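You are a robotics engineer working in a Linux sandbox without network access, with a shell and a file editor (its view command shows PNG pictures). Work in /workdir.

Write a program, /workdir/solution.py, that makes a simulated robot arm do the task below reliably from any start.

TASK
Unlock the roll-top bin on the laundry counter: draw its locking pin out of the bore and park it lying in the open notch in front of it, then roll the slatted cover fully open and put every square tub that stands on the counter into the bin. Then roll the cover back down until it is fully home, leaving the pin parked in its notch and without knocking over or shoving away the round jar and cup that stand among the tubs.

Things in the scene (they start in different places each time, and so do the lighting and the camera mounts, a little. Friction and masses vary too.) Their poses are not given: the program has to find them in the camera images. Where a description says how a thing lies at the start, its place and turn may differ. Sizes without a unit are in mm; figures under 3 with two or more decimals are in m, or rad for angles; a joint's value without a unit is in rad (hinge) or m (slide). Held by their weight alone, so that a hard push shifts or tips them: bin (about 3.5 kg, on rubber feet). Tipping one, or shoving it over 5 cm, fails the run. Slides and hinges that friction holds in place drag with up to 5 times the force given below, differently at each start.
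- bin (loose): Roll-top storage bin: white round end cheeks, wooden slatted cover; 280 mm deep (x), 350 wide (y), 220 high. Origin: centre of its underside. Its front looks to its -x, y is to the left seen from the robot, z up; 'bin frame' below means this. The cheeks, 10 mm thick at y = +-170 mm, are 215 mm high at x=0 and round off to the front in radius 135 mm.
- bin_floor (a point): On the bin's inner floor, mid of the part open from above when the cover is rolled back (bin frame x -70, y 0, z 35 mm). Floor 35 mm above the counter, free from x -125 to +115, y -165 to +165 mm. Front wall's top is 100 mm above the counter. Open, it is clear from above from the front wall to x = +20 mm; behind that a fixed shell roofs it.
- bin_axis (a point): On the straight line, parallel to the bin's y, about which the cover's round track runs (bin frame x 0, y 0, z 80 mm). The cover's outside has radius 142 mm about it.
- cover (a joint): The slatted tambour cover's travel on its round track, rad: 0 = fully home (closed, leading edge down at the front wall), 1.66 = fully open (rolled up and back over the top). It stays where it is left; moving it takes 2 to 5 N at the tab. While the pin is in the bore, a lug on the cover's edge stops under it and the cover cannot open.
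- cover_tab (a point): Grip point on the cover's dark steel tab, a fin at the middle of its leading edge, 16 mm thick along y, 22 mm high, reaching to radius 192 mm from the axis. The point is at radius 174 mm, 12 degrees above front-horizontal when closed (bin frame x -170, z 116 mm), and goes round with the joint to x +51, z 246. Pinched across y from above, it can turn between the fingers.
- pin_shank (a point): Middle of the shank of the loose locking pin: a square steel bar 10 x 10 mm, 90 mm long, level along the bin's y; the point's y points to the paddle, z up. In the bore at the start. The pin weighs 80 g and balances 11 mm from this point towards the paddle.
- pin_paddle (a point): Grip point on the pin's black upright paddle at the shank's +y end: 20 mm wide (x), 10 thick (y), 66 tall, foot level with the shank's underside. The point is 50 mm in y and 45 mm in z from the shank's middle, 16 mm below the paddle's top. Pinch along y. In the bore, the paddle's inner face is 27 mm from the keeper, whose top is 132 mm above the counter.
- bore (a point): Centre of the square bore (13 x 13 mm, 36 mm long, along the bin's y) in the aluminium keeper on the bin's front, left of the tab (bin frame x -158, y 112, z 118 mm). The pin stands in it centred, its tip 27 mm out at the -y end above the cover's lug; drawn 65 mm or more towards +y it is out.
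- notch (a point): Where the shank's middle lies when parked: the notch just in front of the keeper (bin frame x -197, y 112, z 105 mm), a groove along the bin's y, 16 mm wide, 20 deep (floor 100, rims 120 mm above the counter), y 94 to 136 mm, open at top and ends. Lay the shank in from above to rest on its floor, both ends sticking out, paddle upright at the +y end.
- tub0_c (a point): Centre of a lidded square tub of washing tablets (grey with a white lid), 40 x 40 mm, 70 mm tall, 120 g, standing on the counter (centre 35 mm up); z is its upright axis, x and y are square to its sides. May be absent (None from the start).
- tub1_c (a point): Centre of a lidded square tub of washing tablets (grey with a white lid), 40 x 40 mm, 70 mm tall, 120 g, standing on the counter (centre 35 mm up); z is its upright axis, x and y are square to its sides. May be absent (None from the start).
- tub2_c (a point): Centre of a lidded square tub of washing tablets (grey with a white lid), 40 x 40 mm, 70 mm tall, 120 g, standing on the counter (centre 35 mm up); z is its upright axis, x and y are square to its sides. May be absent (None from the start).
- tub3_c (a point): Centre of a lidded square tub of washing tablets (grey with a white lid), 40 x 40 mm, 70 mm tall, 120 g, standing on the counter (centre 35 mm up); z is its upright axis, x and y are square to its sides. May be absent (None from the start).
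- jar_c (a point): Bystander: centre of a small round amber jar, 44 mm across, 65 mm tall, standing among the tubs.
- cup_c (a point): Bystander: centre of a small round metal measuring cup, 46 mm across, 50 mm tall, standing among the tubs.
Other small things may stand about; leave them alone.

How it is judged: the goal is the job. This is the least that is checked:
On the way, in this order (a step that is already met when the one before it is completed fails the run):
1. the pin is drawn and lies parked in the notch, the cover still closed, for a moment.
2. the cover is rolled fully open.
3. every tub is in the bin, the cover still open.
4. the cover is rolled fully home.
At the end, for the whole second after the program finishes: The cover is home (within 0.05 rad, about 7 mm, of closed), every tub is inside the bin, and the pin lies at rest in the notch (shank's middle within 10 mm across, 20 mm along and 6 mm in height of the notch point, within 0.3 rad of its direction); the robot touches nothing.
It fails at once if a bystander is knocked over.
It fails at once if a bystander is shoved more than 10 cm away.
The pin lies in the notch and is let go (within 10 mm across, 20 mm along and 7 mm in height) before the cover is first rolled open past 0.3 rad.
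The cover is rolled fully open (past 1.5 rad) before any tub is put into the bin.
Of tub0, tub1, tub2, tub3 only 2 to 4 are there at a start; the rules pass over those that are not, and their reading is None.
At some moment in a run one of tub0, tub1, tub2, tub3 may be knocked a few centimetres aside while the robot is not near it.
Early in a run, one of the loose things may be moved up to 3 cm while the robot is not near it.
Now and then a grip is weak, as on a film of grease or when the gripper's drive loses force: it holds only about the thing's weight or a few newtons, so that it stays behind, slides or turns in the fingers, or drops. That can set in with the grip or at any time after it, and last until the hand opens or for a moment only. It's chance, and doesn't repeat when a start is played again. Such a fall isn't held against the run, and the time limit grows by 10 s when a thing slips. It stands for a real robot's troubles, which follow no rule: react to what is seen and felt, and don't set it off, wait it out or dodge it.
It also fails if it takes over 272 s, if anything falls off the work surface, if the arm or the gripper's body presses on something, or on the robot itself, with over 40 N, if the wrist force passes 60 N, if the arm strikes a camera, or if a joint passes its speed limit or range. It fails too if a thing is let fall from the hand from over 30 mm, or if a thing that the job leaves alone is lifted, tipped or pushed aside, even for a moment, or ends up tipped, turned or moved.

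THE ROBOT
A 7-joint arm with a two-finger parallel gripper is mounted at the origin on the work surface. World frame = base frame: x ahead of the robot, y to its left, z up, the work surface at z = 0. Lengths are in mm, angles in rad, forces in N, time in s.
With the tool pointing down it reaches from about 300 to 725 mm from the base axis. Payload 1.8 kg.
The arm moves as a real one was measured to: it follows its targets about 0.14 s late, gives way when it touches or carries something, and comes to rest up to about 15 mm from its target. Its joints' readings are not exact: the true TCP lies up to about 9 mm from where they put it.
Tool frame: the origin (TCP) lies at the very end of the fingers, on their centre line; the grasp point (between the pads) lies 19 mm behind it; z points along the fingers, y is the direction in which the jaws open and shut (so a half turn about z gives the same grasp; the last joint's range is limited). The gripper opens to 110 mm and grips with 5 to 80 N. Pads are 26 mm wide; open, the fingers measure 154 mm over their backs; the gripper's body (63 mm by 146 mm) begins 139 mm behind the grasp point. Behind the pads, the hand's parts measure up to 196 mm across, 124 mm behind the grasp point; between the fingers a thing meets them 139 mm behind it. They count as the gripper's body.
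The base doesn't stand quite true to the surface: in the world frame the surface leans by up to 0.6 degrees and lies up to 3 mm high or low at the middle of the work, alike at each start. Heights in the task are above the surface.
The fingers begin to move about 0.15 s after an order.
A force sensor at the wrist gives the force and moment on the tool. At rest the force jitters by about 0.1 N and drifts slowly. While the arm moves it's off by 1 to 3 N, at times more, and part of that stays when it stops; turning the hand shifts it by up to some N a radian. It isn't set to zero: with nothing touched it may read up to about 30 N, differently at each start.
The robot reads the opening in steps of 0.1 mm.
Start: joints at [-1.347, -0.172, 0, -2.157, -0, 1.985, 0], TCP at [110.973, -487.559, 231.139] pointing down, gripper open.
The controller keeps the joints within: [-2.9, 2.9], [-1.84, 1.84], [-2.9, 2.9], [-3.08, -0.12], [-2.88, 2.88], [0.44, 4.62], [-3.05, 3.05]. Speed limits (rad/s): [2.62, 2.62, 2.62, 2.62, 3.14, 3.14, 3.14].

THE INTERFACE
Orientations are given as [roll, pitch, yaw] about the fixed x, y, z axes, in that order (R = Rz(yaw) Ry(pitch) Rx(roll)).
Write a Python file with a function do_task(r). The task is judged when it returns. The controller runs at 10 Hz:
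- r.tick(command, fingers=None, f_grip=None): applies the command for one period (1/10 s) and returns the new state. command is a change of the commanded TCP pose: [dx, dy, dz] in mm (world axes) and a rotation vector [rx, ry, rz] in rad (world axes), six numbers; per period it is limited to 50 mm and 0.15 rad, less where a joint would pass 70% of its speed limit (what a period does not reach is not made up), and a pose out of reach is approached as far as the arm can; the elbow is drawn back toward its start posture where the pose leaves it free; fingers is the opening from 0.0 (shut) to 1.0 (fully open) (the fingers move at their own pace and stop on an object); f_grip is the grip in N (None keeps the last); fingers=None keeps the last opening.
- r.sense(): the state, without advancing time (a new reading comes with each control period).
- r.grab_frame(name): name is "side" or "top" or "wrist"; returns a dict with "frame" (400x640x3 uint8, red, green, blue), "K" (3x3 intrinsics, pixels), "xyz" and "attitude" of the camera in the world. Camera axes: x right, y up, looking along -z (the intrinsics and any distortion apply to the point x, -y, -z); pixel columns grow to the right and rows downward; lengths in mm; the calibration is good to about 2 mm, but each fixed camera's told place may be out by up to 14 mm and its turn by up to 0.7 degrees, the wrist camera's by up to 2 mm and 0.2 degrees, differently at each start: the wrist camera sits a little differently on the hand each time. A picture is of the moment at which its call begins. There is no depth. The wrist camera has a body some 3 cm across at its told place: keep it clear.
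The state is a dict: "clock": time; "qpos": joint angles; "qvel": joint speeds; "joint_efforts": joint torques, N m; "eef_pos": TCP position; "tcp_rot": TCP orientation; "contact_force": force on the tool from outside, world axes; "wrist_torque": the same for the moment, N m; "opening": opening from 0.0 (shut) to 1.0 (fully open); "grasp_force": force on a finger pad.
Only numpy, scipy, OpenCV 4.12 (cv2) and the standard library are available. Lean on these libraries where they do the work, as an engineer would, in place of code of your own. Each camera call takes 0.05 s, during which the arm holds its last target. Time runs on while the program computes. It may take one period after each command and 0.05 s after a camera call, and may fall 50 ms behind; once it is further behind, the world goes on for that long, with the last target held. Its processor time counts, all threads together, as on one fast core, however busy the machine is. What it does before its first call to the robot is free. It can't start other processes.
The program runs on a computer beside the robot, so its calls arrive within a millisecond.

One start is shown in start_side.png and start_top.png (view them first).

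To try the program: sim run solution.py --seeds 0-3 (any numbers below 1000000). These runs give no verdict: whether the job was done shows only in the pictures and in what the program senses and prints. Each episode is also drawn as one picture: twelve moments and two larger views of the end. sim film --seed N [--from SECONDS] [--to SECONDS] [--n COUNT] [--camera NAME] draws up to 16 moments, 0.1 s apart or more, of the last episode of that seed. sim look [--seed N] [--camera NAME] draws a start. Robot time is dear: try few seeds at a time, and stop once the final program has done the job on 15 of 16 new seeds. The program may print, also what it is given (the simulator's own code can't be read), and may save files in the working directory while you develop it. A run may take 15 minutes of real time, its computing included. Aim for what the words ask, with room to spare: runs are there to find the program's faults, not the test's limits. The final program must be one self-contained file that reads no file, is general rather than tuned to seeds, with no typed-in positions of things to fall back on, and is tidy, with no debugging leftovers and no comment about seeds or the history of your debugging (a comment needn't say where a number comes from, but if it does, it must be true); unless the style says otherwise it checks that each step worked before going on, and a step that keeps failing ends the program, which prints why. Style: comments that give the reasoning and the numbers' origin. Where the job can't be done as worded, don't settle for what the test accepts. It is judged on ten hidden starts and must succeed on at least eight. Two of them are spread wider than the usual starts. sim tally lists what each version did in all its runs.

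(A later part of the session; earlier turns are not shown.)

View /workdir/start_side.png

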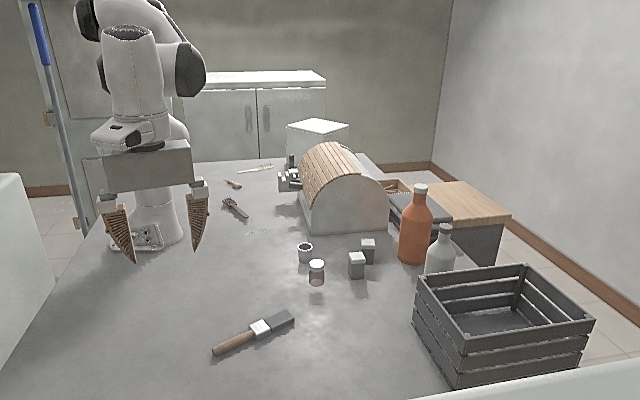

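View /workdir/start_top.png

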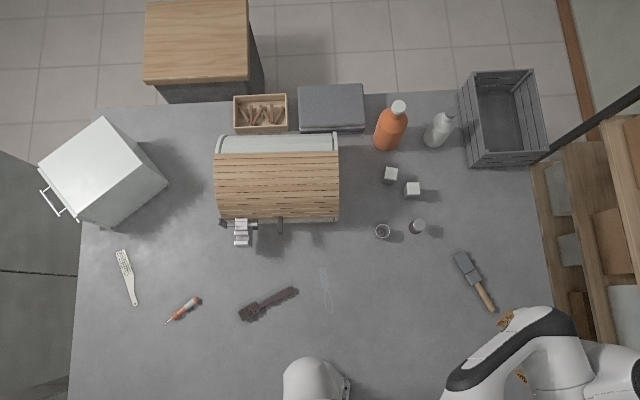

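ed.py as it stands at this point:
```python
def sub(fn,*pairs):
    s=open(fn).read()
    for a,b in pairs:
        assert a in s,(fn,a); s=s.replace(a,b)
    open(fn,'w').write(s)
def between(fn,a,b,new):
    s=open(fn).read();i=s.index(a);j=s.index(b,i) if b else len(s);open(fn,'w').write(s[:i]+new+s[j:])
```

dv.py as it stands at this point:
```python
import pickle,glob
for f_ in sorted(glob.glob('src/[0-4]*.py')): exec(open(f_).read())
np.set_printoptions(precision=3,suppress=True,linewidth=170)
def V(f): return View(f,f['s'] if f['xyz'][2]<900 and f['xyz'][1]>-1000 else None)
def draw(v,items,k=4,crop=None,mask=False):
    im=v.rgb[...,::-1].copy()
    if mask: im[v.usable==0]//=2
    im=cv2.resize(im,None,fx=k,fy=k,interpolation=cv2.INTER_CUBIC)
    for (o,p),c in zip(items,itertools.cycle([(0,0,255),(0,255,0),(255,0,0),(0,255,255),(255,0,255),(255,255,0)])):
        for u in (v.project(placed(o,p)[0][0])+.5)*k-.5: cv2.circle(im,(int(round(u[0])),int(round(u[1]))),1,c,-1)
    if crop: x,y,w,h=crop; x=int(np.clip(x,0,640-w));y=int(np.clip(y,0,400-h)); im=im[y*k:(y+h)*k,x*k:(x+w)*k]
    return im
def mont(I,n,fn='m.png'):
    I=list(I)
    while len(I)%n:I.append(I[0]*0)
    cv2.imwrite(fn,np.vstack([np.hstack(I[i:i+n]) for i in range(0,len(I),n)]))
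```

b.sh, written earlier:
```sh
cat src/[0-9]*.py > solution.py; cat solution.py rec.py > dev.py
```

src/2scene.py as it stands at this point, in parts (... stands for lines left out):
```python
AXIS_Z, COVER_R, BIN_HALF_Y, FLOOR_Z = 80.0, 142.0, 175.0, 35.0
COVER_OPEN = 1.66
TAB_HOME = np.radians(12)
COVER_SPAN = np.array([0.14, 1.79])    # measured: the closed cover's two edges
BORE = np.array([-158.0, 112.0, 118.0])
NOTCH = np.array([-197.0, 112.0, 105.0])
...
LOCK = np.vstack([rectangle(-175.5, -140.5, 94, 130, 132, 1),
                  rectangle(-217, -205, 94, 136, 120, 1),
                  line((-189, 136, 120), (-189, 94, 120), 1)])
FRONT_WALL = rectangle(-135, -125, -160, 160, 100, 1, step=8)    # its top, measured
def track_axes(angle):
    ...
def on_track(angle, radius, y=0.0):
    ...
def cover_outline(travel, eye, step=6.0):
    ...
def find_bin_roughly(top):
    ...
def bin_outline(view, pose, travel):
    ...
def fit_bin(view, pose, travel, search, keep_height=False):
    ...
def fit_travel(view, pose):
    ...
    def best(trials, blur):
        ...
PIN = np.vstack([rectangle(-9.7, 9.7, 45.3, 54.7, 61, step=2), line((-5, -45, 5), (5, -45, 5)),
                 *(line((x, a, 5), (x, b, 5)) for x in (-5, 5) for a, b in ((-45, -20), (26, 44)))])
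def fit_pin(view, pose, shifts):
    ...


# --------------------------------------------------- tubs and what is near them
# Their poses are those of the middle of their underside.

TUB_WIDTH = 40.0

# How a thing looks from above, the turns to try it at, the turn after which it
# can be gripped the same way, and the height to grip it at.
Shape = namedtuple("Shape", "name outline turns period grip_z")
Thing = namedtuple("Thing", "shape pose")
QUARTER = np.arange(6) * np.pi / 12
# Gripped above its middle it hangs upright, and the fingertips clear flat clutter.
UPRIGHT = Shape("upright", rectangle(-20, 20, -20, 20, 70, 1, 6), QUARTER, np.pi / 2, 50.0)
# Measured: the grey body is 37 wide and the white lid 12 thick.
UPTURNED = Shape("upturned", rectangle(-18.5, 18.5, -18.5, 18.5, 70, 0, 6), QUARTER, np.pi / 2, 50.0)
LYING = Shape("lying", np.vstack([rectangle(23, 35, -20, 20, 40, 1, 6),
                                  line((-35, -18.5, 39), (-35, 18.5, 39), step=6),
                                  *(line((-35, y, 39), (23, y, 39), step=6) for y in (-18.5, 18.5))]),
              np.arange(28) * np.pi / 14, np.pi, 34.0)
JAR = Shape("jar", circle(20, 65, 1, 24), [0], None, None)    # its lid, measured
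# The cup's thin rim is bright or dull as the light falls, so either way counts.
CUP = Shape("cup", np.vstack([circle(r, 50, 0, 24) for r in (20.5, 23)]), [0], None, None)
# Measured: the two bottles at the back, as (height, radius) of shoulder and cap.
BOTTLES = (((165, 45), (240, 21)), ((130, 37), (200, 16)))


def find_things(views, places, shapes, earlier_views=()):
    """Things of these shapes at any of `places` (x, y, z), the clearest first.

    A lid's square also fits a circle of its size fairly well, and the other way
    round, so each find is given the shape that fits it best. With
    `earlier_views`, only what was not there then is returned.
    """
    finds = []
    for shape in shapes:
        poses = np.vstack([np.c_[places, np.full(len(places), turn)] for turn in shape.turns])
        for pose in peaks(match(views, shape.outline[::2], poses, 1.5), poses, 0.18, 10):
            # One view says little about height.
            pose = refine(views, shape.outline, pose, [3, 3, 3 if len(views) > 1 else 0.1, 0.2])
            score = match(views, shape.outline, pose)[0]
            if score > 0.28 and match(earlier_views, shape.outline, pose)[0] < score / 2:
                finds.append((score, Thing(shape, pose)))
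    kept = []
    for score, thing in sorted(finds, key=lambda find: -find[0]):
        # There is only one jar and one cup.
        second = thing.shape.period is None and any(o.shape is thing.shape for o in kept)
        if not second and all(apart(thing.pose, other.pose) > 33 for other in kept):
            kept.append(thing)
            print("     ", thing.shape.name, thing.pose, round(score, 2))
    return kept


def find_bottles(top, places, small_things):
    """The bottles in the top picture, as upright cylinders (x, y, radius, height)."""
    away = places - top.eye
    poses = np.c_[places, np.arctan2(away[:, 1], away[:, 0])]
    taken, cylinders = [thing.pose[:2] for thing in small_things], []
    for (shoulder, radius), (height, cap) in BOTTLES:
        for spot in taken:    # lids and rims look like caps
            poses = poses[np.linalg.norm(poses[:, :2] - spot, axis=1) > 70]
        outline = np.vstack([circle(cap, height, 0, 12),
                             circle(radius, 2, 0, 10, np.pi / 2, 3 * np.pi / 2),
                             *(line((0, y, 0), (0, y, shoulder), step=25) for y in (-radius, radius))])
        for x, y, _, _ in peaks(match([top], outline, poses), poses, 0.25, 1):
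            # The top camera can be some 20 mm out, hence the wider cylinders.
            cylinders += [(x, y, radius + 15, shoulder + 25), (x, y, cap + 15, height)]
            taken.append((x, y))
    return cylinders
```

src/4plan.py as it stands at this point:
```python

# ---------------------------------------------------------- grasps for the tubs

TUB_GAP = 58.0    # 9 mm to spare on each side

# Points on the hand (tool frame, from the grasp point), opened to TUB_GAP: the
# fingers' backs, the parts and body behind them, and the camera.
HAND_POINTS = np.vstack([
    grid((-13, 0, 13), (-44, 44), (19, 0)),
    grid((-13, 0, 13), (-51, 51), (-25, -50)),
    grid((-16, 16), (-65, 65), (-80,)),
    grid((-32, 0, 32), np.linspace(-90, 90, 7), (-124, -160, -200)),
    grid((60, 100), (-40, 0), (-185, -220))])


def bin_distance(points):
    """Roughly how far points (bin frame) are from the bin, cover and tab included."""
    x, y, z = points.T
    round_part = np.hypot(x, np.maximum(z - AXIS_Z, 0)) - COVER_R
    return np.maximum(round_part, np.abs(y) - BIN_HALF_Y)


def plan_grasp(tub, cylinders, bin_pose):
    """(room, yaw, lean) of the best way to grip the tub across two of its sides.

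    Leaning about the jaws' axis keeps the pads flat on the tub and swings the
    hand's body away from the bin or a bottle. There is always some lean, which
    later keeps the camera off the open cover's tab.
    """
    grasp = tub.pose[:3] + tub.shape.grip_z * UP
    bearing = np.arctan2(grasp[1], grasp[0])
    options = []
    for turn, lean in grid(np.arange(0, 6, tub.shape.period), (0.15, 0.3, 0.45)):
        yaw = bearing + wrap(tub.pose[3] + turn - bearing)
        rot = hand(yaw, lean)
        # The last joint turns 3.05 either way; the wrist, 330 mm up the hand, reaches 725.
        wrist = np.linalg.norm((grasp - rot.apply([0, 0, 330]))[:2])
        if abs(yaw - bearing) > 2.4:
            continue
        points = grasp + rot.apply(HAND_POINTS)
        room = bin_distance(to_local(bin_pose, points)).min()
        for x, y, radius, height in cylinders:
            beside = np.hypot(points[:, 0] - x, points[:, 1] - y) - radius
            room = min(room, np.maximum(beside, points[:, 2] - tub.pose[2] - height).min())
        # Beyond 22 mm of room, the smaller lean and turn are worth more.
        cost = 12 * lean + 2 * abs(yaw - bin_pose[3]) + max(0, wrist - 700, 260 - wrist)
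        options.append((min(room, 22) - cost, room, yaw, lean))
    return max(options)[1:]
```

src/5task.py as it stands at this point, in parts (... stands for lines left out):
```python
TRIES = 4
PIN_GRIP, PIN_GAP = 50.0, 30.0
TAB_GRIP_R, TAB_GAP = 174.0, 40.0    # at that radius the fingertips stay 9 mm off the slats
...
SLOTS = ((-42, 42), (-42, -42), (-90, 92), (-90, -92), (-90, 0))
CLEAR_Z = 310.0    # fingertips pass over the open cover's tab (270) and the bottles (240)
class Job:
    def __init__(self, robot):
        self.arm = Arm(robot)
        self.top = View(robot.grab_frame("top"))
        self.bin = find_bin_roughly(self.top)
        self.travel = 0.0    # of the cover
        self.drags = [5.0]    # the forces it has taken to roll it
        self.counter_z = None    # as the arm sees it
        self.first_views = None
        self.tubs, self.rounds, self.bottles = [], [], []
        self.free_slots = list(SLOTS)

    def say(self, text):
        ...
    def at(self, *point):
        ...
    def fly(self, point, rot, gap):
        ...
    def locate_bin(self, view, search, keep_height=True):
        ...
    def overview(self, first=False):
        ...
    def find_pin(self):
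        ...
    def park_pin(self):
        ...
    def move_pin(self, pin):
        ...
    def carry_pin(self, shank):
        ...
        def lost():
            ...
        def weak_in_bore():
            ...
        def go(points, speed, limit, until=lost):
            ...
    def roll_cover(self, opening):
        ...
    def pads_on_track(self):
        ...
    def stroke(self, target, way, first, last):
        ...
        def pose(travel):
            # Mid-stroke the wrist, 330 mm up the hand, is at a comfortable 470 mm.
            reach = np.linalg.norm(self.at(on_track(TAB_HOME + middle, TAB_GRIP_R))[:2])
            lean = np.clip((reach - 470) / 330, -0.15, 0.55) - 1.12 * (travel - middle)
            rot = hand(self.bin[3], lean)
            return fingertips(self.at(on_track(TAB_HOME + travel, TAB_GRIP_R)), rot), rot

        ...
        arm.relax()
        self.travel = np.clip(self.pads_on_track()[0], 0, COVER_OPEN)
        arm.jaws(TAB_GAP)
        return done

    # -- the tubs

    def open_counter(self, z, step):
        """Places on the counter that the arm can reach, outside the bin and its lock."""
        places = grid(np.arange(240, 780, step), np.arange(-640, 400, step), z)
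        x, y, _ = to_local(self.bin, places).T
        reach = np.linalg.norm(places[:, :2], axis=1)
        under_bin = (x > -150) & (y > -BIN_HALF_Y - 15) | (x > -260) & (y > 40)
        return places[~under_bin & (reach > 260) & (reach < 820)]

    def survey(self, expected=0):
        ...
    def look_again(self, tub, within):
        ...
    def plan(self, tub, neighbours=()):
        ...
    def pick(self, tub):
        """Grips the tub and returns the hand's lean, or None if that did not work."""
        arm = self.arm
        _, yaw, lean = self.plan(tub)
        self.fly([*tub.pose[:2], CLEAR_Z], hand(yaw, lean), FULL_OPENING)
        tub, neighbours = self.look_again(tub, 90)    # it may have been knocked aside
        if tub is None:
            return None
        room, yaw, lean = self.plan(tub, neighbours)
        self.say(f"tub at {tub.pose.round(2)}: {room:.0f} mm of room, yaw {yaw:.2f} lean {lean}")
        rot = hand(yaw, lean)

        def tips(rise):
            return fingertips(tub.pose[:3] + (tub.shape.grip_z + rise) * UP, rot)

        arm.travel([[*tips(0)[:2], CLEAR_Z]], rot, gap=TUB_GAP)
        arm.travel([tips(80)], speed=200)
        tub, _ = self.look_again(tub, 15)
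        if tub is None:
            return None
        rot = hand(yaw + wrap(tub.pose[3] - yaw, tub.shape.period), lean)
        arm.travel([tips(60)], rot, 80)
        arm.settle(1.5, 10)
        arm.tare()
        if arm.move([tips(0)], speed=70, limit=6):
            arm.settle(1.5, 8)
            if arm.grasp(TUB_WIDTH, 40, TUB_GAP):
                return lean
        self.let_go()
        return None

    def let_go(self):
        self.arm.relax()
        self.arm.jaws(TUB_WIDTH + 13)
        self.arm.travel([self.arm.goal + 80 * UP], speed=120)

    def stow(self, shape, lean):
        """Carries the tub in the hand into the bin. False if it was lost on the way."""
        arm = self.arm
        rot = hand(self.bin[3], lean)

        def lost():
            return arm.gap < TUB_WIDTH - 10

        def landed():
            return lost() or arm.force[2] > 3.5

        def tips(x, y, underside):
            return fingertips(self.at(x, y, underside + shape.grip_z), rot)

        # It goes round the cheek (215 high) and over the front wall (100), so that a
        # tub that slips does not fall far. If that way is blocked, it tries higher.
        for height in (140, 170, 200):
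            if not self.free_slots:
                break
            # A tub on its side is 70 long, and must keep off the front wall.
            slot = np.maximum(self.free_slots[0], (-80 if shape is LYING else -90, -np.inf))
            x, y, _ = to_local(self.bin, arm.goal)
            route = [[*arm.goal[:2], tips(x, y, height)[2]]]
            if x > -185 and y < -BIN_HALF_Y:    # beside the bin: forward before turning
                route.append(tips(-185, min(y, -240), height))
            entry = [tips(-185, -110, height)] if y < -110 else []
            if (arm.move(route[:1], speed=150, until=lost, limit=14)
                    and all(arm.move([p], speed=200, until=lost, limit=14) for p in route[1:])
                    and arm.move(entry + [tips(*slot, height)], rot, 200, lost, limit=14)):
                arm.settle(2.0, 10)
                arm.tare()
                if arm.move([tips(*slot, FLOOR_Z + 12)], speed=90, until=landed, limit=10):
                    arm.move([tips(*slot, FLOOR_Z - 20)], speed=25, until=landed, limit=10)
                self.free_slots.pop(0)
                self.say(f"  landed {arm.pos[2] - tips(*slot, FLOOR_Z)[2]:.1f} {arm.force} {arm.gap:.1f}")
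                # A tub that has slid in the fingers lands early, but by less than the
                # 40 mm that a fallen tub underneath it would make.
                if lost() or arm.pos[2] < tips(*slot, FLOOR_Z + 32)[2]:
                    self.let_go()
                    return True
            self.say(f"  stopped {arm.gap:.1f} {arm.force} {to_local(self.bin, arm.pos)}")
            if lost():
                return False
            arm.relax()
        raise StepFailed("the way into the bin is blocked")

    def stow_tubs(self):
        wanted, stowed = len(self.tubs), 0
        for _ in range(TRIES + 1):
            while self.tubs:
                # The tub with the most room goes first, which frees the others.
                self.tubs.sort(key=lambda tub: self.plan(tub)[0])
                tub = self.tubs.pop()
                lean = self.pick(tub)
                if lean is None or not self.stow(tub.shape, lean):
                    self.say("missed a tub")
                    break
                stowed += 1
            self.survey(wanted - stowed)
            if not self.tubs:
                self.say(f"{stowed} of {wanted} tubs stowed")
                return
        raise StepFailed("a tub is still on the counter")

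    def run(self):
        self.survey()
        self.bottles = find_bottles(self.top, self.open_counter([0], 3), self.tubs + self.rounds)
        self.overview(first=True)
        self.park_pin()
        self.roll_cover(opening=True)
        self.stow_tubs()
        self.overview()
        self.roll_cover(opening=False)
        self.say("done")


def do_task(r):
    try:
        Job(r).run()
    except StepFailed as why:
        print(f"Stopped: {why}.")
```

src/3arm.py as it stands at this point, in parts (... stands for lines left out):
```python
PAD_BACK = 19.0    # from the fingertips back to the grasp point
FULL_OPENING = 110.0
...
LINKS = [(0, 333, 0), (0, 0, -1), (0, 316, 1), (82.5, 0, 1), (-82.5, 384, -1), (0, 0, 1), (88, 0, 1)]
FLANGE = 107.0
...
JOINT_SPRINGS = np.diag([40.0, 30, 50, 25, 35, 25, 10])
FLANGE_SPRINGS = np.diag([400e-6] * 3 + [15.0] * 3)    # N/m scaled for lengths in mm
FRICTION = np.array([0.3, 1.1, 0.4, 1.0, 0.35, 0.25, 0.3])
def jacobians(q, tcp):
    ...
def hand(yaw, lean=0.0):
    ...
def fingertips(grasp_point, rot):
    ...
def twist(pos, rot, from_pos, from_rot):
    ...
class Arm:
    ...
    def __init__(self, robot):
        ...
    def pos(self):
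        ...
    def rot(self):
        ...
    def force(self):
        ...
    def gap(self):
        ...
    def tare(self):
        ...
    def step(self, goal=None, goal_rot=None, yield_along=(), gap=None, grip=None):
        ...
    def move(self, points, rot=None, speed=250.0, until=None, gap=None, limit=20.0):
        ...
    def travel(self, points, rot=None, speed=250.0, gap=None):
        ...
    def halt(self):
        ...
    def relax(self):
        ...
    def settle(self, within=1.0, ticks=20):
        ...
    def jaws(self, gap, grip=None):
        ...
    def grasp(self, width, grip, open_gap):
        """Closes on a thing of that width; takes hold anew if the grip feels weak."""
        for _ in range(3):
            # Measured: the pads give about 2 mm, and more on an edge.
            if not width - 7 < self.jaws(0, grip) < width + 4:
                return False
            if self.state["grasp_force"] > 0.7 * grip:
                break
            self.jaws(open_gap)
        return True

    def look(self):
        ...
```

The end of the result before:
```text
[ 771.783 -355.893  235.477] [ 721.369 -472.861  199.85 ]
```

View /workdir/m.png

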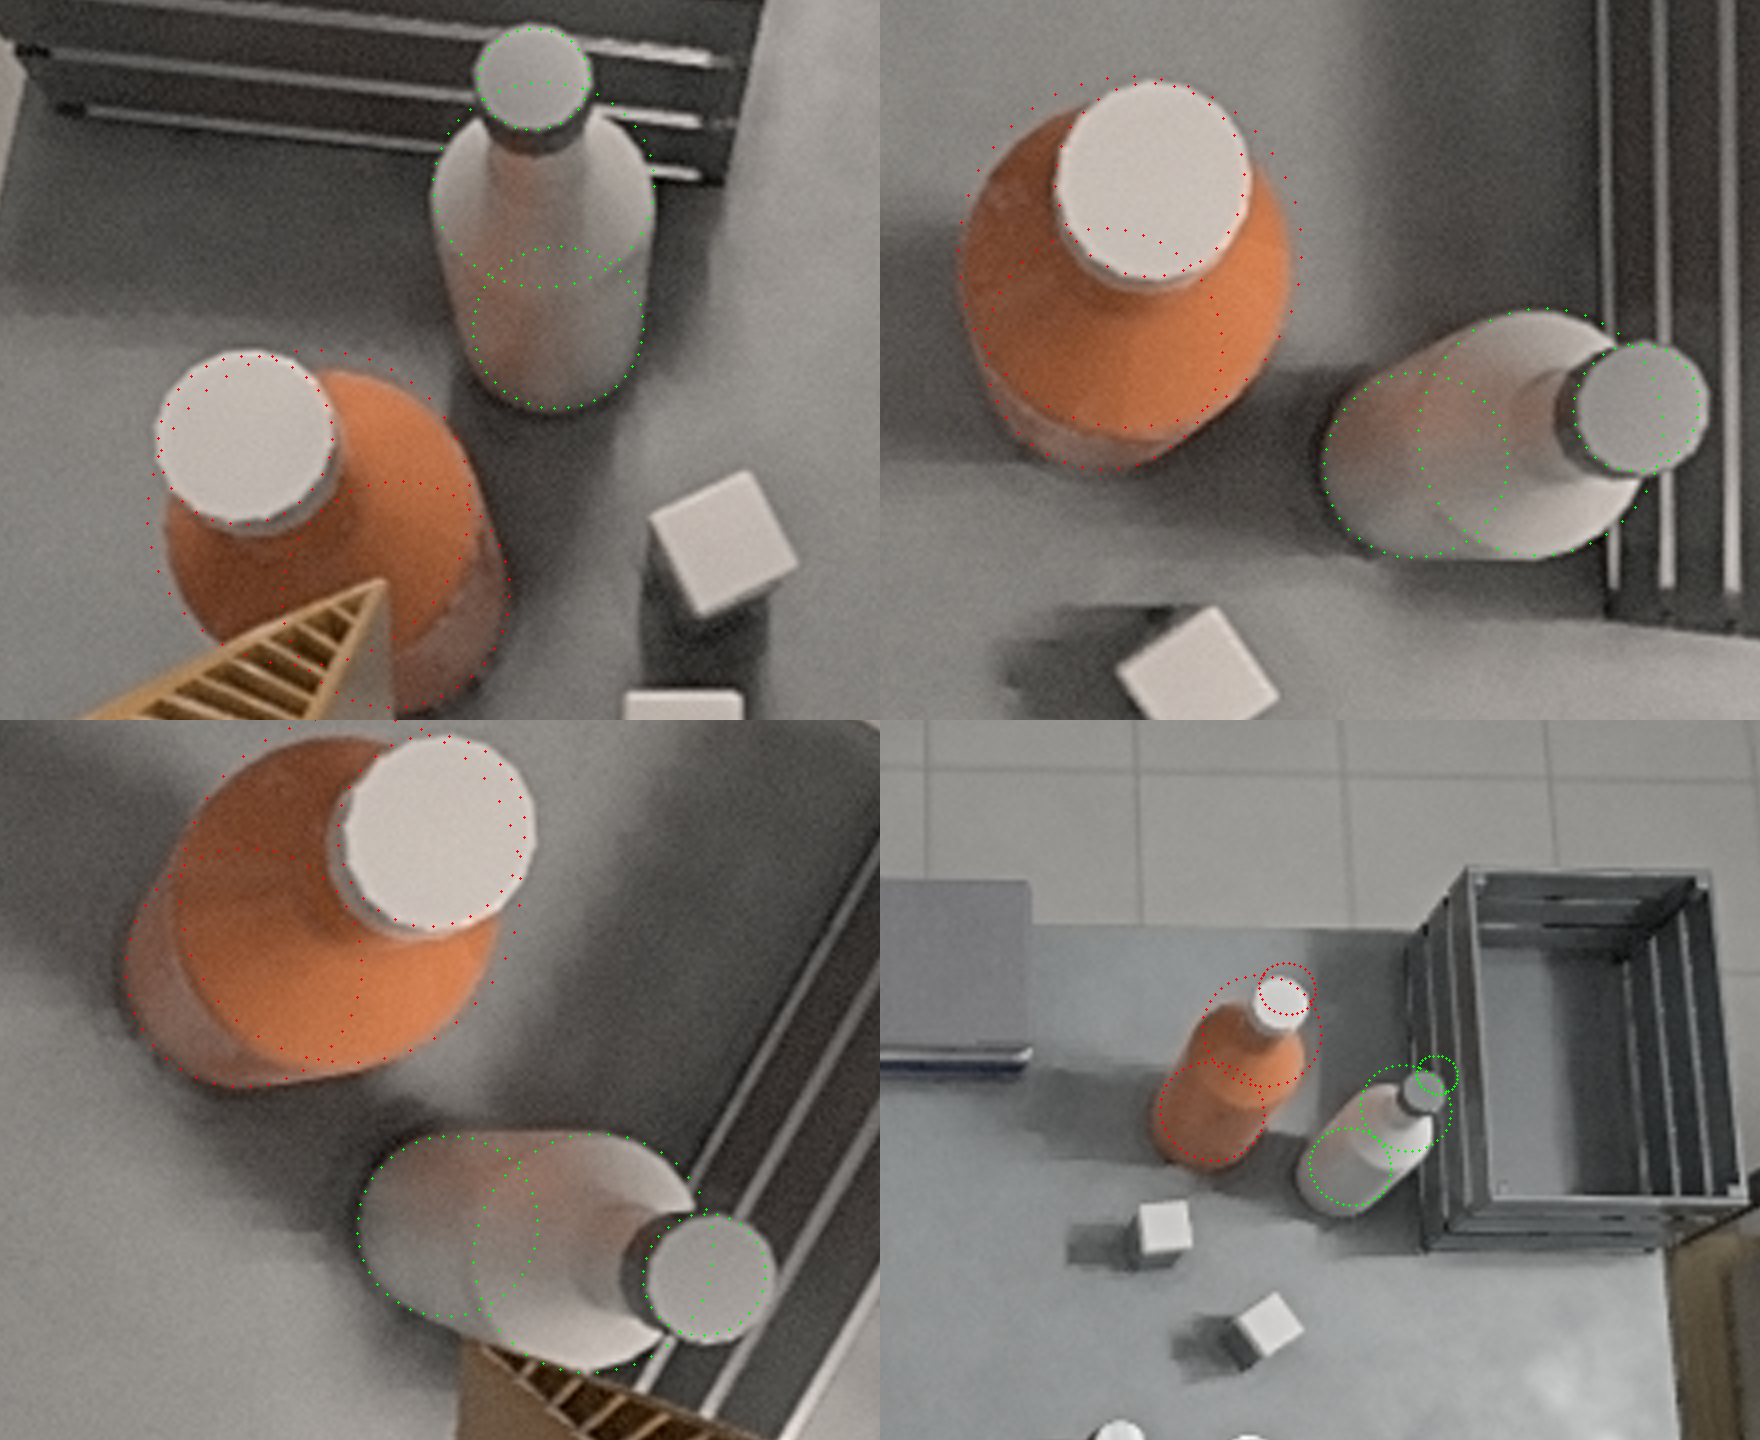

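```bash
cd /workdir; python3 - <<'E'
from ed import *
between('src/2scene.py','# How a thing looks',None,'''# How a thing looks from above, the turns to try it at, the turn after which it
# can be gripped the same way, and the height to grip it at.
Shape = namedtuple("Shape", "name outline turns period grip_z")
Thing = namedtuple("Thing", "shape pose score")
QUARTER = np.arange(6) * np.pi / 12
# Gripped above its middle it hangs upright, and the fingertips clear flat clutter.
UPRIGHT = Shape("upright tub", rectangle(-20, 20, -20, 20, 70, 1, 6), QUARTER, np.pi / 2, 50.0)
# Measured: the grey body is 37 wide and the white lid 12 thick.
UPTURNED = Shape("upturned tub", rectangle(-18.5, 18.5, -18.5, 18.5, 70, 0, 6),
                 QUARTER, np.pi / 2, 50.0)
LYING = Shape("lying tub",
              np.vstack([rectangle(23, 35, -20, 20, 40, 1, 6),
                         line((-35, -18.5, 39), (-35, 18.5, 39), step=6),
                         *(line((-35, y, 39), (23, y, 39), step=6) for y in (-18.5, 18.5))]),
              np.arange(28) * np.pi / 14, np.pi, 34.0)
JAR = Shape("jar", circle(20, 65, 1, 24), [0], None, None)    # its lid, measured
# The cup's thin rim is bright or dull as the light falls, so either way counts.
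CUP = Shape("cup", np.vstack([circle(r, 50, 0, 24) for r in (20.5, 23)]), [0], None, None)
# Measured: the two bottles at the back, as (height, radius) of body and cap.
BOTTLES = (((150, 45), (240, 20)), ((128, 35), (200, 15)))

# Measured: real lids match at 0.55 or better, the paintbrush's ferrule at up to 0.35.
POSSIBLE, CERTAIN = 0.3, 0.45


def find_things(views, places, shapes, earlier_views=()):
    """Things of these shapes at any of `places` (x, y, z), the clearest first.

    A lid's square also fits a circle of its size fairly well, and the other way
    round, so each find is given the shape that fits it best. With
    `earlier_views`, only what was not there then is returned.
    """
    rise = 4 if len(views) > 1 else 0    # one view says little about height
    nearby = grid(spread(2, 1), spread(2, 1), spread(rise, 2), spread(0.1, 0.05))
    finds = []
    for shape in shapes:
        poses = np.vstack([np.c_[places, np.full(len(places), turn)] for turn in shape.turns])
        for pose in peaks(match(views, shape.outline[::2], poses, 1.5), poses, 0.2, 8):
            pose = best_match(views, shape.outline, pose + nearby, 0.8)
            pose = refine(views, shape.outline, pose, [2, 2, rise, 0.1], (1.5,))
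            score = match(views, shape.outline, pose)[0]
            if score > POSSIBLE and match(earlier_views, shape.outline, pose)[0] < score / 2:
                finds.append(Thing(shape, pose, score))
    kept = []
    for thing in sorted(finds, key=lambda find: -find.score):
        # There is only one jar and one cup.
        second = thing.shape.period is None and any(o.shape is thing.shape for o in kept)
        if not second and all(apart(thing.pose, other.pose) > 33 for other in kept):
            kept.append(thing)
            print("     ", thing.shape.name, thing.pose, round(thing.score, 2))
    return kept


def find_bottles(top, small_things):
    """The bottles in the top picture, as upright cylinders (x, y, radius, height)."""
    # The top camera is up to 30 mm out; things already placed by the wrist camera show how.
    shifts = grid(spread(36, 1.5), spread(36, 1.5), [0], [0])
    error = shifts[np.argmax(sum(match([top], thing.shape.outline, thing.pose + shifts)
                                 for thing in small_things))]
    places = grid(np.arange(450, 900, 3), np.arange(-640, 0, 3), [0])
    away = places - top.eye
    poses = np.c_[places, np.arctan2(away[:, 1], away[:, 0])]
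    taken, cylinders = [thing.pose + error for thing in small_things], []
    for (body, radius), (height, cap) in BOTTLES:
        for spot in taken:    # lids and rims look like caps
            poses = poses[np.linalg.norm(poses[:, :2] - spot[:2], axis=1) > 65]
        sides = [line((0, y, 0), (0, y, body), step=20) for y in (-radius, radius)]
        foot = circle(radius, 2, 0, 10, np.pi / 2, 3 * np.pi / 2)
        outline = np.vstack([circle(cap, height, 0, 12), foot, *sides])
        for pose in peaks(match([top], outline, poses), poses, 0.25, 1):
            taken.append(pose)
            # Body, shoulder and neck, with 8 mm for what error remains.
            cylinders += [(*(pose - error)[:2], r + 8, h + 8) for r, h in
                          ((radius, body), ((radius + cap) / 2, body + 25), (cap, height))]
    return cylinders

''')
open('src/4plan.py','w').write('''
# ---------------------------------------------------------- grasps for the tubs

# The hand's yaw and lean, how far it grips the tub off its middle (along tool x),
# how far the jaws open, and the least distance to anything else.
Grasp = namedtuple("Grasp", "yaw lean shift gap room")


def hand_points(gap):
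    """Points on the hand's outside (tool frame, from the grasp point)."""
    half = gap / 2
    body = max(73, half + 43)
    return np.vstack([
        grid((-13, 0, 13), (-half, half, -half - 12, half + 12), (PAD_BACK, 0)),    # pads
        grid((-13, 0, 13), (-half - 22, half + 22), (-20, -50)),    # the fingers' backs
        grid((-22, 0, 22), (-half - 43, half + 43), (-80, -105)),    # their holders
        grid((-32, 0, 32), np.linspace(-body, body, 9), (-124, -150, -175, -200)),
        grid((60, 100), (-40, -20, 0), (-185, -220))])    # the camera


def bin_distance(points):
    """Roughly how far points (bin frame) are from the bin with its cover."""
    x, y, z = points.T
    round_part = np.hypot(x, np.maximum(z - AXIS_Z, 0)) - COVER_R
    return np.maximum(round_part, np.abs(y) - BIN_HALF_Y)


def plan_grasp(tub, cylinders, bin_pose, blocked_yaws):
    """The way to grip the tub that keeps the hand furthest from everything else.

    Leaning about the jaws' axis keeps the pads flat on the tub and swings the
    hand's body away from the bin or a bottle. There is always some lean, which
    later keeps the camera off the open cover's tab. Where there is no room to
    grip it square, the jaws open wider and turn the tub as they close.
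    """
    centre = tub.pose[:3] + tub.shape.grip_z * UP
    bearing = np.arctan2(centre[1], centre[0])
    skews = spread(0.2 if tub.shape is LYING else np.pi / 4, np.pi / 16)
    x, y, radius, height = np.reshape(cylinders, (-1, 4)).T
    options = []
    for turn, skew in grid(np.arange(0, 6, tub.shape.period), skews):
        yaw = bearing + wrap(tub.pose[3] + turn + skew - bearing)
        if abs(yaw - bearing) > 2.5:    # the last joint turns 3.05 either way
            continue
        # The tub's width as the jaws see it, and 8 mm to spare on each side.
        gap = TUB_WIDTH * (np.cos(skew) + abs(np.sin(skew))) + 16
        outside = hand_points(gap)
        for lean, shift in grid((0.15, 0.3, 0.45), (0, -7, 7) if skew == 0 else (0,)):
            rot = hand(yaw, lean)
            points = centre + turned([shift, 0, 0], yaw) + rot.apply(outside)
            beside = np.hypot(points[:, :1] - x, points[:, 1:2] - y) - radius
            room = np.maximum(beside, points[:, 2:] - tub.pose[2] - height).min(
                initial=bin_distance(to_local(bin_pose, points)).min())
            # Costs, in mm of room that they are worth. The wrist is 330 mm up the hand.
            wrist = np.linalg.norm((centre - rot.apply([0, 0, 330]))[:2])
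            cost = (8 * lean + 0.4 * abs(shift) + (8 + 6 * abs(skew)) * (skew != 0)
                    + 1.5 * abs(yaw - bin_pose[3]) + max(0, wrist - 700, 260 - wrist)
                    + 20 * sum(abs(wrap(yaw - other, np.pi)) < 0.4 for other in blocked_yaws))
            # The first 8 mm of room count double, and more than 22 is not needed.
            options.append((min(room, 22) + min(room, 8) - cost, Grasp(yaw, lean, shift, gap, room)))
    return max(options)[1]

''')
between('src/5task.py','    def open_counter',"    def let_go",'''    def open_counter(self, levels, step):
        """Places on the counter that the arm can reach, outside the bin and its lock."""
        places = grid(np.arange(240, 780, step), np.arange(-640, 400, step), levels)
        x, y, _ = to_local(self.bin, places).T
        reach = np.linalg.norm(places[:, :2], axis=1)
        under_bin = (x > -150) & (y > -BIN_HALF_Y - 10) | (x > -260) & (y > 40)
        return places[~under_bin & (reach > 260) & (reach < 850)]

    def survey(self, expected=0):
        """Finds the tubs and round things from three sides; parallax rules out flat things."""
        views = []
        for x, y in ((380, -400), (530, -300), self.at(-200, -280, 0)[:2]):
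            self.fly([x, y, 340], hand(0, 0.08), FULL_OPENING)
            views.append(self.arm.look())
        # The counter can seem 12 mm high or low: 9 from the joints, 3 from the base.
        levels = [-6, 6] if self.counter_z is None else [self.counter_z]
        things = find_things(views, self.open_counter(levels, 4), (UPRIGHT, JAR, CUP))
        certain = [thing for thing in things if thing.score > CERTAIN]
        if self.counter_z is None:
            if not certain:
                raise StepFailed("nothing can be made out on the counter")
            self.counter_z, self.first_views = np.median([t.pose[2] for t in certain]), views
            self.bottles = find_bottles(self.top, certain)
        self.rounds = [thing for thing in things if thing.shape is not UPRIGHT]
        self.tubs = [thing for thing in things if thing.shape is UPRIGHT and not self.ruled_out(thing)]
        missing = expected - sum(tub.score > CERTAIN for tub in self.tubs)
        if missing > 0:
            # A fallen tub is grey on grey, and the paintbrush looks much like one;
            # but the brush was there from the start.
            fallen = find_things(views, self.open_counter(levels, 5), (LYING, UPTURNED),
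                                 self.first_views)
            self.tubs += [tub for tub in fallen if not self.ruled_out(tub)
                          and all(apart(tub.pose, t.pose) > 38 for t in certain)][:missing]
        for tub in self.tubs:
            tub.pose[2] = self.counter_z
        self.say("on the counter: " + ", ".join(t.shape.name for t in self.tubs + self.rounds))

    def ruled_out(self, tub):
        return tub.score < CERTAIN and any(
            tub.shape is other.shape and apart(tub.pose, other.pose) < 25 for other in self.phantoms)

    def look_again(self, tub, within):
        """The tub from close by, if it is within that distance of its place; and its neighbours."""
        reach = within + 40
        places = tub.pose[:3] + grid(spread(reach, 3), spread(reach, 3), [0])
        places = places[bin_distance(to_local(self.bin, places)) > 5]
        things = find_things([self.arm.look()], places, (tub.shape, JAR, CUP))
        # Grey edges on the grey counter never match as well as a white lid.
        things = [thing for thing in things
                  if thing.score > (CERTAIN if tub.shape is UPRIGHT else POSSIBLE)]
        strays = [thing for thing in things if thing.shape is tub.shape
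                  and apart(thing.pose, tub.pose) < within
                  and all(apart(thing.pose, other.pose) > 20 for other in self.tubs)]
        return min(strays, key=lambda thing: apart(thing.pose, tub.pose), default=None), things

    def plan(self, tub, neighbours=()):
        # 28 mm reaches a tub's corners, and gives the round things 5 mm to spare.
        others = [(*other.pose[:2], 28, 70) for other in (*self.tubs, *self.rounds, *neighbours)
                  if apart(other.pose, tub.pose) > 35]
        blocked = [yaw for pose, yaw in self.blocked if apart(pose, tub.pose) < 25]
        return plan_grasp(tub, others + self.bottles, self.bin, blocked)

    def confirm(self, tub):
        """Looks at the tub from above. Returns it and a grasp, or None if it is not there."""
        grasp = self.plan(tub)
        self.fly([*tub.pose[:2], CLEAR_Z], hand(grasp.yaw, 0.15), FULL_OPENING)
        # A knock moves an upright tub up to about 75 mm (measured).
        knockable = tub.shape is UPRIGHT and tub.score > CERTAIN
        seen, neighbours = self.look_again(tub, 100 if knockable else 15)
        return None if seen is None else (seen, self.plan(seen, neighbours))

    def pick(self, tub, grasp):
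        """Goes down, aims once more from just above the tub, and grips it."""
        arm = self.arm
        rot = hand(grasp.yaw, grasp.lean)

        def tips(rise):
            middle = tub.pose[:3] + (tub.shape.grip_z + rise) * UP
            return fingertips(middle + turned([grasp.shift, 0, 0], grasp.yaw), rot)

        arm.travel([[*tips(0)[:2], CLEAR_Z]], rot, gap=grasp.gap)
        arm.settle(3.0, 6)
        arm.tare()
        clear = arm.move([tips(75)], speed=200 if grasp.room > 15 else 90, limit=8)
        if clear:
            tub, _ = self.look_again(tub, 15)
            if tub is None:
                return False
            arm.move([tips(60)], speed=80)
            arm.settle(1.5, 10)
            arm.tare()
            clear = arm.move([tips(0)], speed=70 if grasp.room > 8 else 35, limit=5)
        if clear:
            arm.settle(1.5, 8)
            if arm.grasp(TUB_WIDTH, 40, grasp.gap):
                return True
        self.blocked.append((tub.pose, grasp.yaw))
        self.let_go(grasp.gap)
        return False

''')
sub('src/5task.py',("def let_go(self):","def let_go(self, gap):"),("self.arm.jaws(TUB_WIDTH + 13)","self.arm.jaws(gap)"),("                    self.let_go()","                    self.let_go(max(arm.gap, TUB_WIDTH) + 13)"),
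("def stow(self, shape, lean):","def stow(self, shape, grasp):"),("rot = hand(self.bin[3], lean)\n\n        def lost","rot = hand(self.bin[3], grasp.lean)\n\n        def lost"),
("self.at(x, y, underside + shape.grip_z)","self.at(x + grasp.shift, y, underside + shape.grip_z)"),
("        self.free_slots = list(SLOTS)\n","        self.phantoms = []    # what looked like a tub from afar, but not from close by\n        self.blocked = []    # (tub pose, yaw) of grasps that did not work\n        self.free_slots = list(SLOTS)\n"),
("        self.bottles = find_bottles(self.top, self.open_counter([0], 3), self.tubs + self.rounds)\n",""))
between('src/5task.py','    def stow_tubs','    def run','''    def stow_tubs(self):
        """Stows tubs until a survey finds none; after any mishap it surveys anew."""
        left = sum(tub.score > CERTAIN for tub in self.tubs)
        for _ in range(TRIES + 2):
            put_off = False
            while self.tubs:
                # The tub with the most room goes first, which frees the others.
                self.tubs.sort(key=lambda tub: self.plan(tub).room)
                tub = self.tubs.pop()
                confirmed = self.confirm(tub)
                if confirmed is None:
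                    self.phantoms.append(tub)
                    continue
                tub, grasp = confirmed
                self.say(f"{tub.shape.name} at {tub.pose[:2].round()}, {grasp.room:.0f} mm of room {np.array(grasp)}")
                if grasp.room < 3 and self.tubs and not put_off:    # knocked into a corner
                    put_off = True
                    self.tubs.append(tub)
                    continue
                if not (self.pick(tub, grasp) and self.stow(tub.shape, grasp)):
                    self.say("that tub did not reach the bin")
                    break
                left -= 1
            self.survey(left)
            if not self.tubs:
                if left > 0:
                    self.say(f"{left} lost tub(s) not on the counter, so taken to be in the bin")
                return
        raise StepFailed("a tub is still on the counter")

''')
sub('src/3arm.py',("            if not width - 7 < self.jaws(0, grip) < width + 4:","            if not width - 7 < self.jaws(0, grip) < open_gap - 8:"),
('"""Closes on a thing of that width;','"""Closes on a thing at least that wide;'))
E
cat > t14.py <<'E'
from dv import *
import time
I=[]
for fn in sorted(glob.glob('keep/r_*')):
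    F,L=pickle.load(open(fn,'rb'));print(fn)
    W=[V(f) for f in F[1:4]];t=time.time()
    th=find_things(W,grid(np.arange(280,720,4),np.arange(-600,-50,4),[-6,6]),(UPRIGHT,JAR,CUP));t1=time.time()
    c=find_bottles(V(F[0]),[x for x in th if x.score>CERTAIN]);t2=time.time()
    g=plan_grasp(th[0] if th[0].shape is UPRIGHT else th[1],c,F[5]['bin'],[]);print(np.array(g),np.array(c)[::3,:2].ravel(),t1-t,t2-t1,time.time()-t2)
    I.append(draw(W[1],[(circle(r-8,0,n=40),[x,y,0,0]) for x,y,r,h in c[::3]],2,(220,0,320,110)))
mont(I,3)
print(plan_grasp(Thing(UPRIGHT,np.array([620.22,-78.32,1.2,.83]),1),[(474,-186,28,70)],np.array([640.605,126.089,6.161,-0.051]),[]))
E
python3 t14.py
```

View /workdir/m.png

```text
keep/r_255403.pk
      jar [ 563.231 -172.82     0.962    0.05 ] 0.72
      upright tub [ 349.331 -301.089   -2.167    1.209] 0.68
      upright tub [ 444.858 -364.961    1.589    0.17 ] 0.67
      upright tub [ 484.851 -485.9      2.886    0.582] 0.63
      cup [ 546.584 -294.146   -1.14    -0.026] 0.62
[ -0.362   0.15    0.     56.    157.069] [ 768.  -275.5  813.  -419.5] 3.1270885467529297 0.33722734451293945 0.023404359817504883
keep/r_260652.pk
      jar [ 542.696 -201.197    0.286   -0.05 ] 0.66
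      upright tub [ 496.733 -108.274   -1.028    0.674] 0.64
      upright tub [ 528.757 -447.073   -1.291    1.19 ] 0.61
      cup [ 475.114 -383.294   -2.097    0.099] 0.55
[ 0.674  0.15   0.    56.    42.229] [ 754.5 -322.   742.5 -433. ] 2.093472719192505 0.3635578155517578 0.03543972969055176
keep/r_267439.pk
      upright tub [ 628.167 -320.024  -10.595    0.3  ] 0.71
      jar [ 576.836 -411.786   -4.315   -0.   ] 0.66
      upright tub [ 434.268 -371.578   -0.72     0.515] 0.63
      upright tub [ 369.42  -293.932   -2.051    1.002] 0.63
      upright tub [ 424.862 -218.077   -1.637    0.568] 0.62
      cup [ 533.647 -320.043   -9.346    0.001] 0.54
[ 0.3    0.15   0.    56.    23.064] [ 741.  -323.5  771.  -431.5] 1.9499661922454834 0.3255608081817627 0.0242462158203125
keep/r_279130.pk
      upright tub [ 663.982 -239.675    4.351    0.394] 0.68
      jar [ 326.133 -189.962   -1.71    -0.1  ] 0.67
      upright tub [ 463.384 -310.748   -1.204   -0.116] 0.67
      upright tub [ 581.666 -171.286   -1.503    0.386] 0.61
      cup [ 467.881 -434.301   -4.178    0.109] 0.53
[ 0.394  0.3    0.    56.    25.131] [ 765.  -323.5  810.  -455.5] 2.304636240005493 0.3407573699951172 0.02216315269470215
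keep/r_280164.pk
      jar [ 476.405 -266.996    1.452   -0.05 ] 0.73
      upright tub [ 656.013 -306.914    3.874    0.124] 0.7
      upright tub [ 576.323 -391.212   -0.332    0.641] 0.6
      cup [ 463.867 -373.538    1.424    0.085] 0.6
      upright tub [ 393.289 -502.743  -11.409    0.104] 0.39
[ 0.124  0.15   0.    56.    43.228] [ 772.5 -359.5  721.5 -473.5] 1.8089299201965332 0.3015458583831787 0.021947622299194336
keep/r_280258.pk
      jar [ 596.731 -285.76     1.683    0.   ] 0.75
      upright tub [ 518.629 -272.299   -0.918    0.276] 0.69
      upright tub [ 393.04  -304.088   -3.616    0.941] 0.67
      upright tub [ 555.516 -371.143   -1.259    0.913] 0.67
      upright tub [ 432.196 -118.497   -2.848    0.477] 0.64
      cup [ 447.117 -387.705   -1.359    0.052] 0.6
      upright tub [681.905 -73.549  -1.923   0.045] 0.34
[ 0.276  0.15   0.    56.    36.913] [ 723. -319.  732. -469.] 1.9065361022949219 0.3329741954803467 0.02310037612915039
keep/r_288016.pk
      jar [ 598.264 -217.485   -0.933    0.05 ] 0.72
      upright tub [ 483.106 -208.296   -0.146    0.947] 0.71
      upright tub [ 434.313 -316.877    0.071    0.317] 0.68
      upright tub [ 547.94  -333.172    1.488    0.484] 0.67
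      upright tub [ 403.925 -172.883   -0.708    0.129] 0.62
      cup [ 333.206 -307.484    1.853   -0.141] 0.57
      upright tub [ 665.438 -533.307   10.351   -0.009] 0.31
[ 0.947  0.15   0.    56.    29.854] [ 748.5 -322.   793.5 -472. ] 2.0249226093292236 0.33591413497924805 0.023406028747558594
keep/r_291227.pk
      jar [ 479.953 -218.362    0.767   -0.102] 0.74
      upright tub [ 457.26  -291.129   -1.592    1.104] 0.68
      upright tub [ 555.743 -388.419    0.085    1.363] 0.64
      cup [ 467.807 -395.601   -2.13     0.014] 0.53
      upright tub [ 666.825 -534.315   10.087   -0.018] 0.32
[ -0.467   0.15    0.     56.    156.652] [ 748.5 -290.5  802.5 -437.5] 2.171387195587158 0.31470656394958496 0.024323463439941406
keep/r_294791.pk
      upright tub [ 425.007 -421.394   -1.395    0.132] 0.69
      upright tub [ 528.348 -136.12    -0.583    1.323] 0.69
      upright tub [ 572.209 -325.419    0.786    1.161] 0.65
      upright tub [ 559.568 -449.654   -0.611    1.364] 0.65
      cup [ 584.996 -234.256   -1.787   -0.032] 0.64
      jar [ 474.766 -481.306   -1.147    0.049] 0.31
[  0.132   0.15    0.     56.    193.611] [ 786.  -293.5  732.  -422.5] 1.8252747058868408 0.2964918613433838 0.024529457092285156
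keep/r_296588.pk
      jar [ 582.285 -188.061   -0.948   -0.1  ] 0.69
      upright tub [ 474.374 -262.512   -1.46     1.14 ] 0.68
      upright tub [ 505.127 -400.582   -0.084    0.833] 0.68
      upright tub [ 328.293 -378.106   -1.709    1.106] 0.66
      upright tub [ 411.205 -386.69    -1.017   -0.149] 0.64
      cup [ 602.559 -393.258    4.834   -0.05 ] 0.51
[ -0.431   0.15    0.     56.    183.819] [ 790.5 -287.5  766.5 -428.5] 1.906015396118164 0.3134164810180664 0.02315545082092285
keep/r_297424.pk
      upright tub [ 428.2   -196.081   -1.468    0.579] 0.7
      upright tub [ 550.779 -137.356   -0.179   -0.067] 0.68
      upright tub [ 631.114 -335.121   -4.812   -0.115] 0.67
      jar [ 577.885 -395.813    1.655    0.07 ] 0.62
      cup [ 426.823 -331.459   -1.894   -0.164] 0.59
      upright tub [ 483.917 -394.33     4.8      0.217] 0.45
[ 0.579  0.15   0.    56.    71.227] [ 747. -268.  747. -433.] 1.8689360618591309 0.30614519119262695 0.023568153381347656
keep/r_299009.pk
      jar [ 443.845 -281.399    1.075   -0.101] 0.74
      upright tub [ 564.261 -202.447   -0.094    0.893] 0.71
      upright tub [ 418.965 -352.225   -0.638   -0.069] 0.67
      upright tub [ 565.988 -377.85     2.657    0.58 ] 0.65
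      upright tub [ 609.119 -139.635    0.717    0.832] 0.64
      cup [ 471.685 -188.247   -2.238    0.002] 0.62
[-0.678  0.15   0.    56.    61.501] [ 793.5 -292.   754.5 -451. ] 1.8883659839630127 0.3204820156097412 0.023284912109375
keep/r_302248.pk
      jar [ 551.24  -441.034    0.227   -0.   ] 0.67
      upright tub [ 437.02  -258.939   -1.995    0.012] 0.65
      upright tub [ 382.131 -455.53    -0.478    0.388] 0.63
      upright tub [ 518.028 -377.743    1.637    0.511] 0.63
      cup [ 546.552 -202.044    1.483   -0.023] 0.5
      upright tub [ 665.389 -531.565   10.491    0.004] 0.3
[  0.012   0.15    0.     56.    145.322] [ 781.5 -331.   736.5 -466. ] 2.060941696166992 0.32677245140075684 0.025904417037963867
Grasp(yaw=np.float64(1.4190486225480858), lean=np.float64(0.15), shift=np.float64(0.0), gap=np.float64(71.4815938128859), room=np.float64(9.2190001400825))
```

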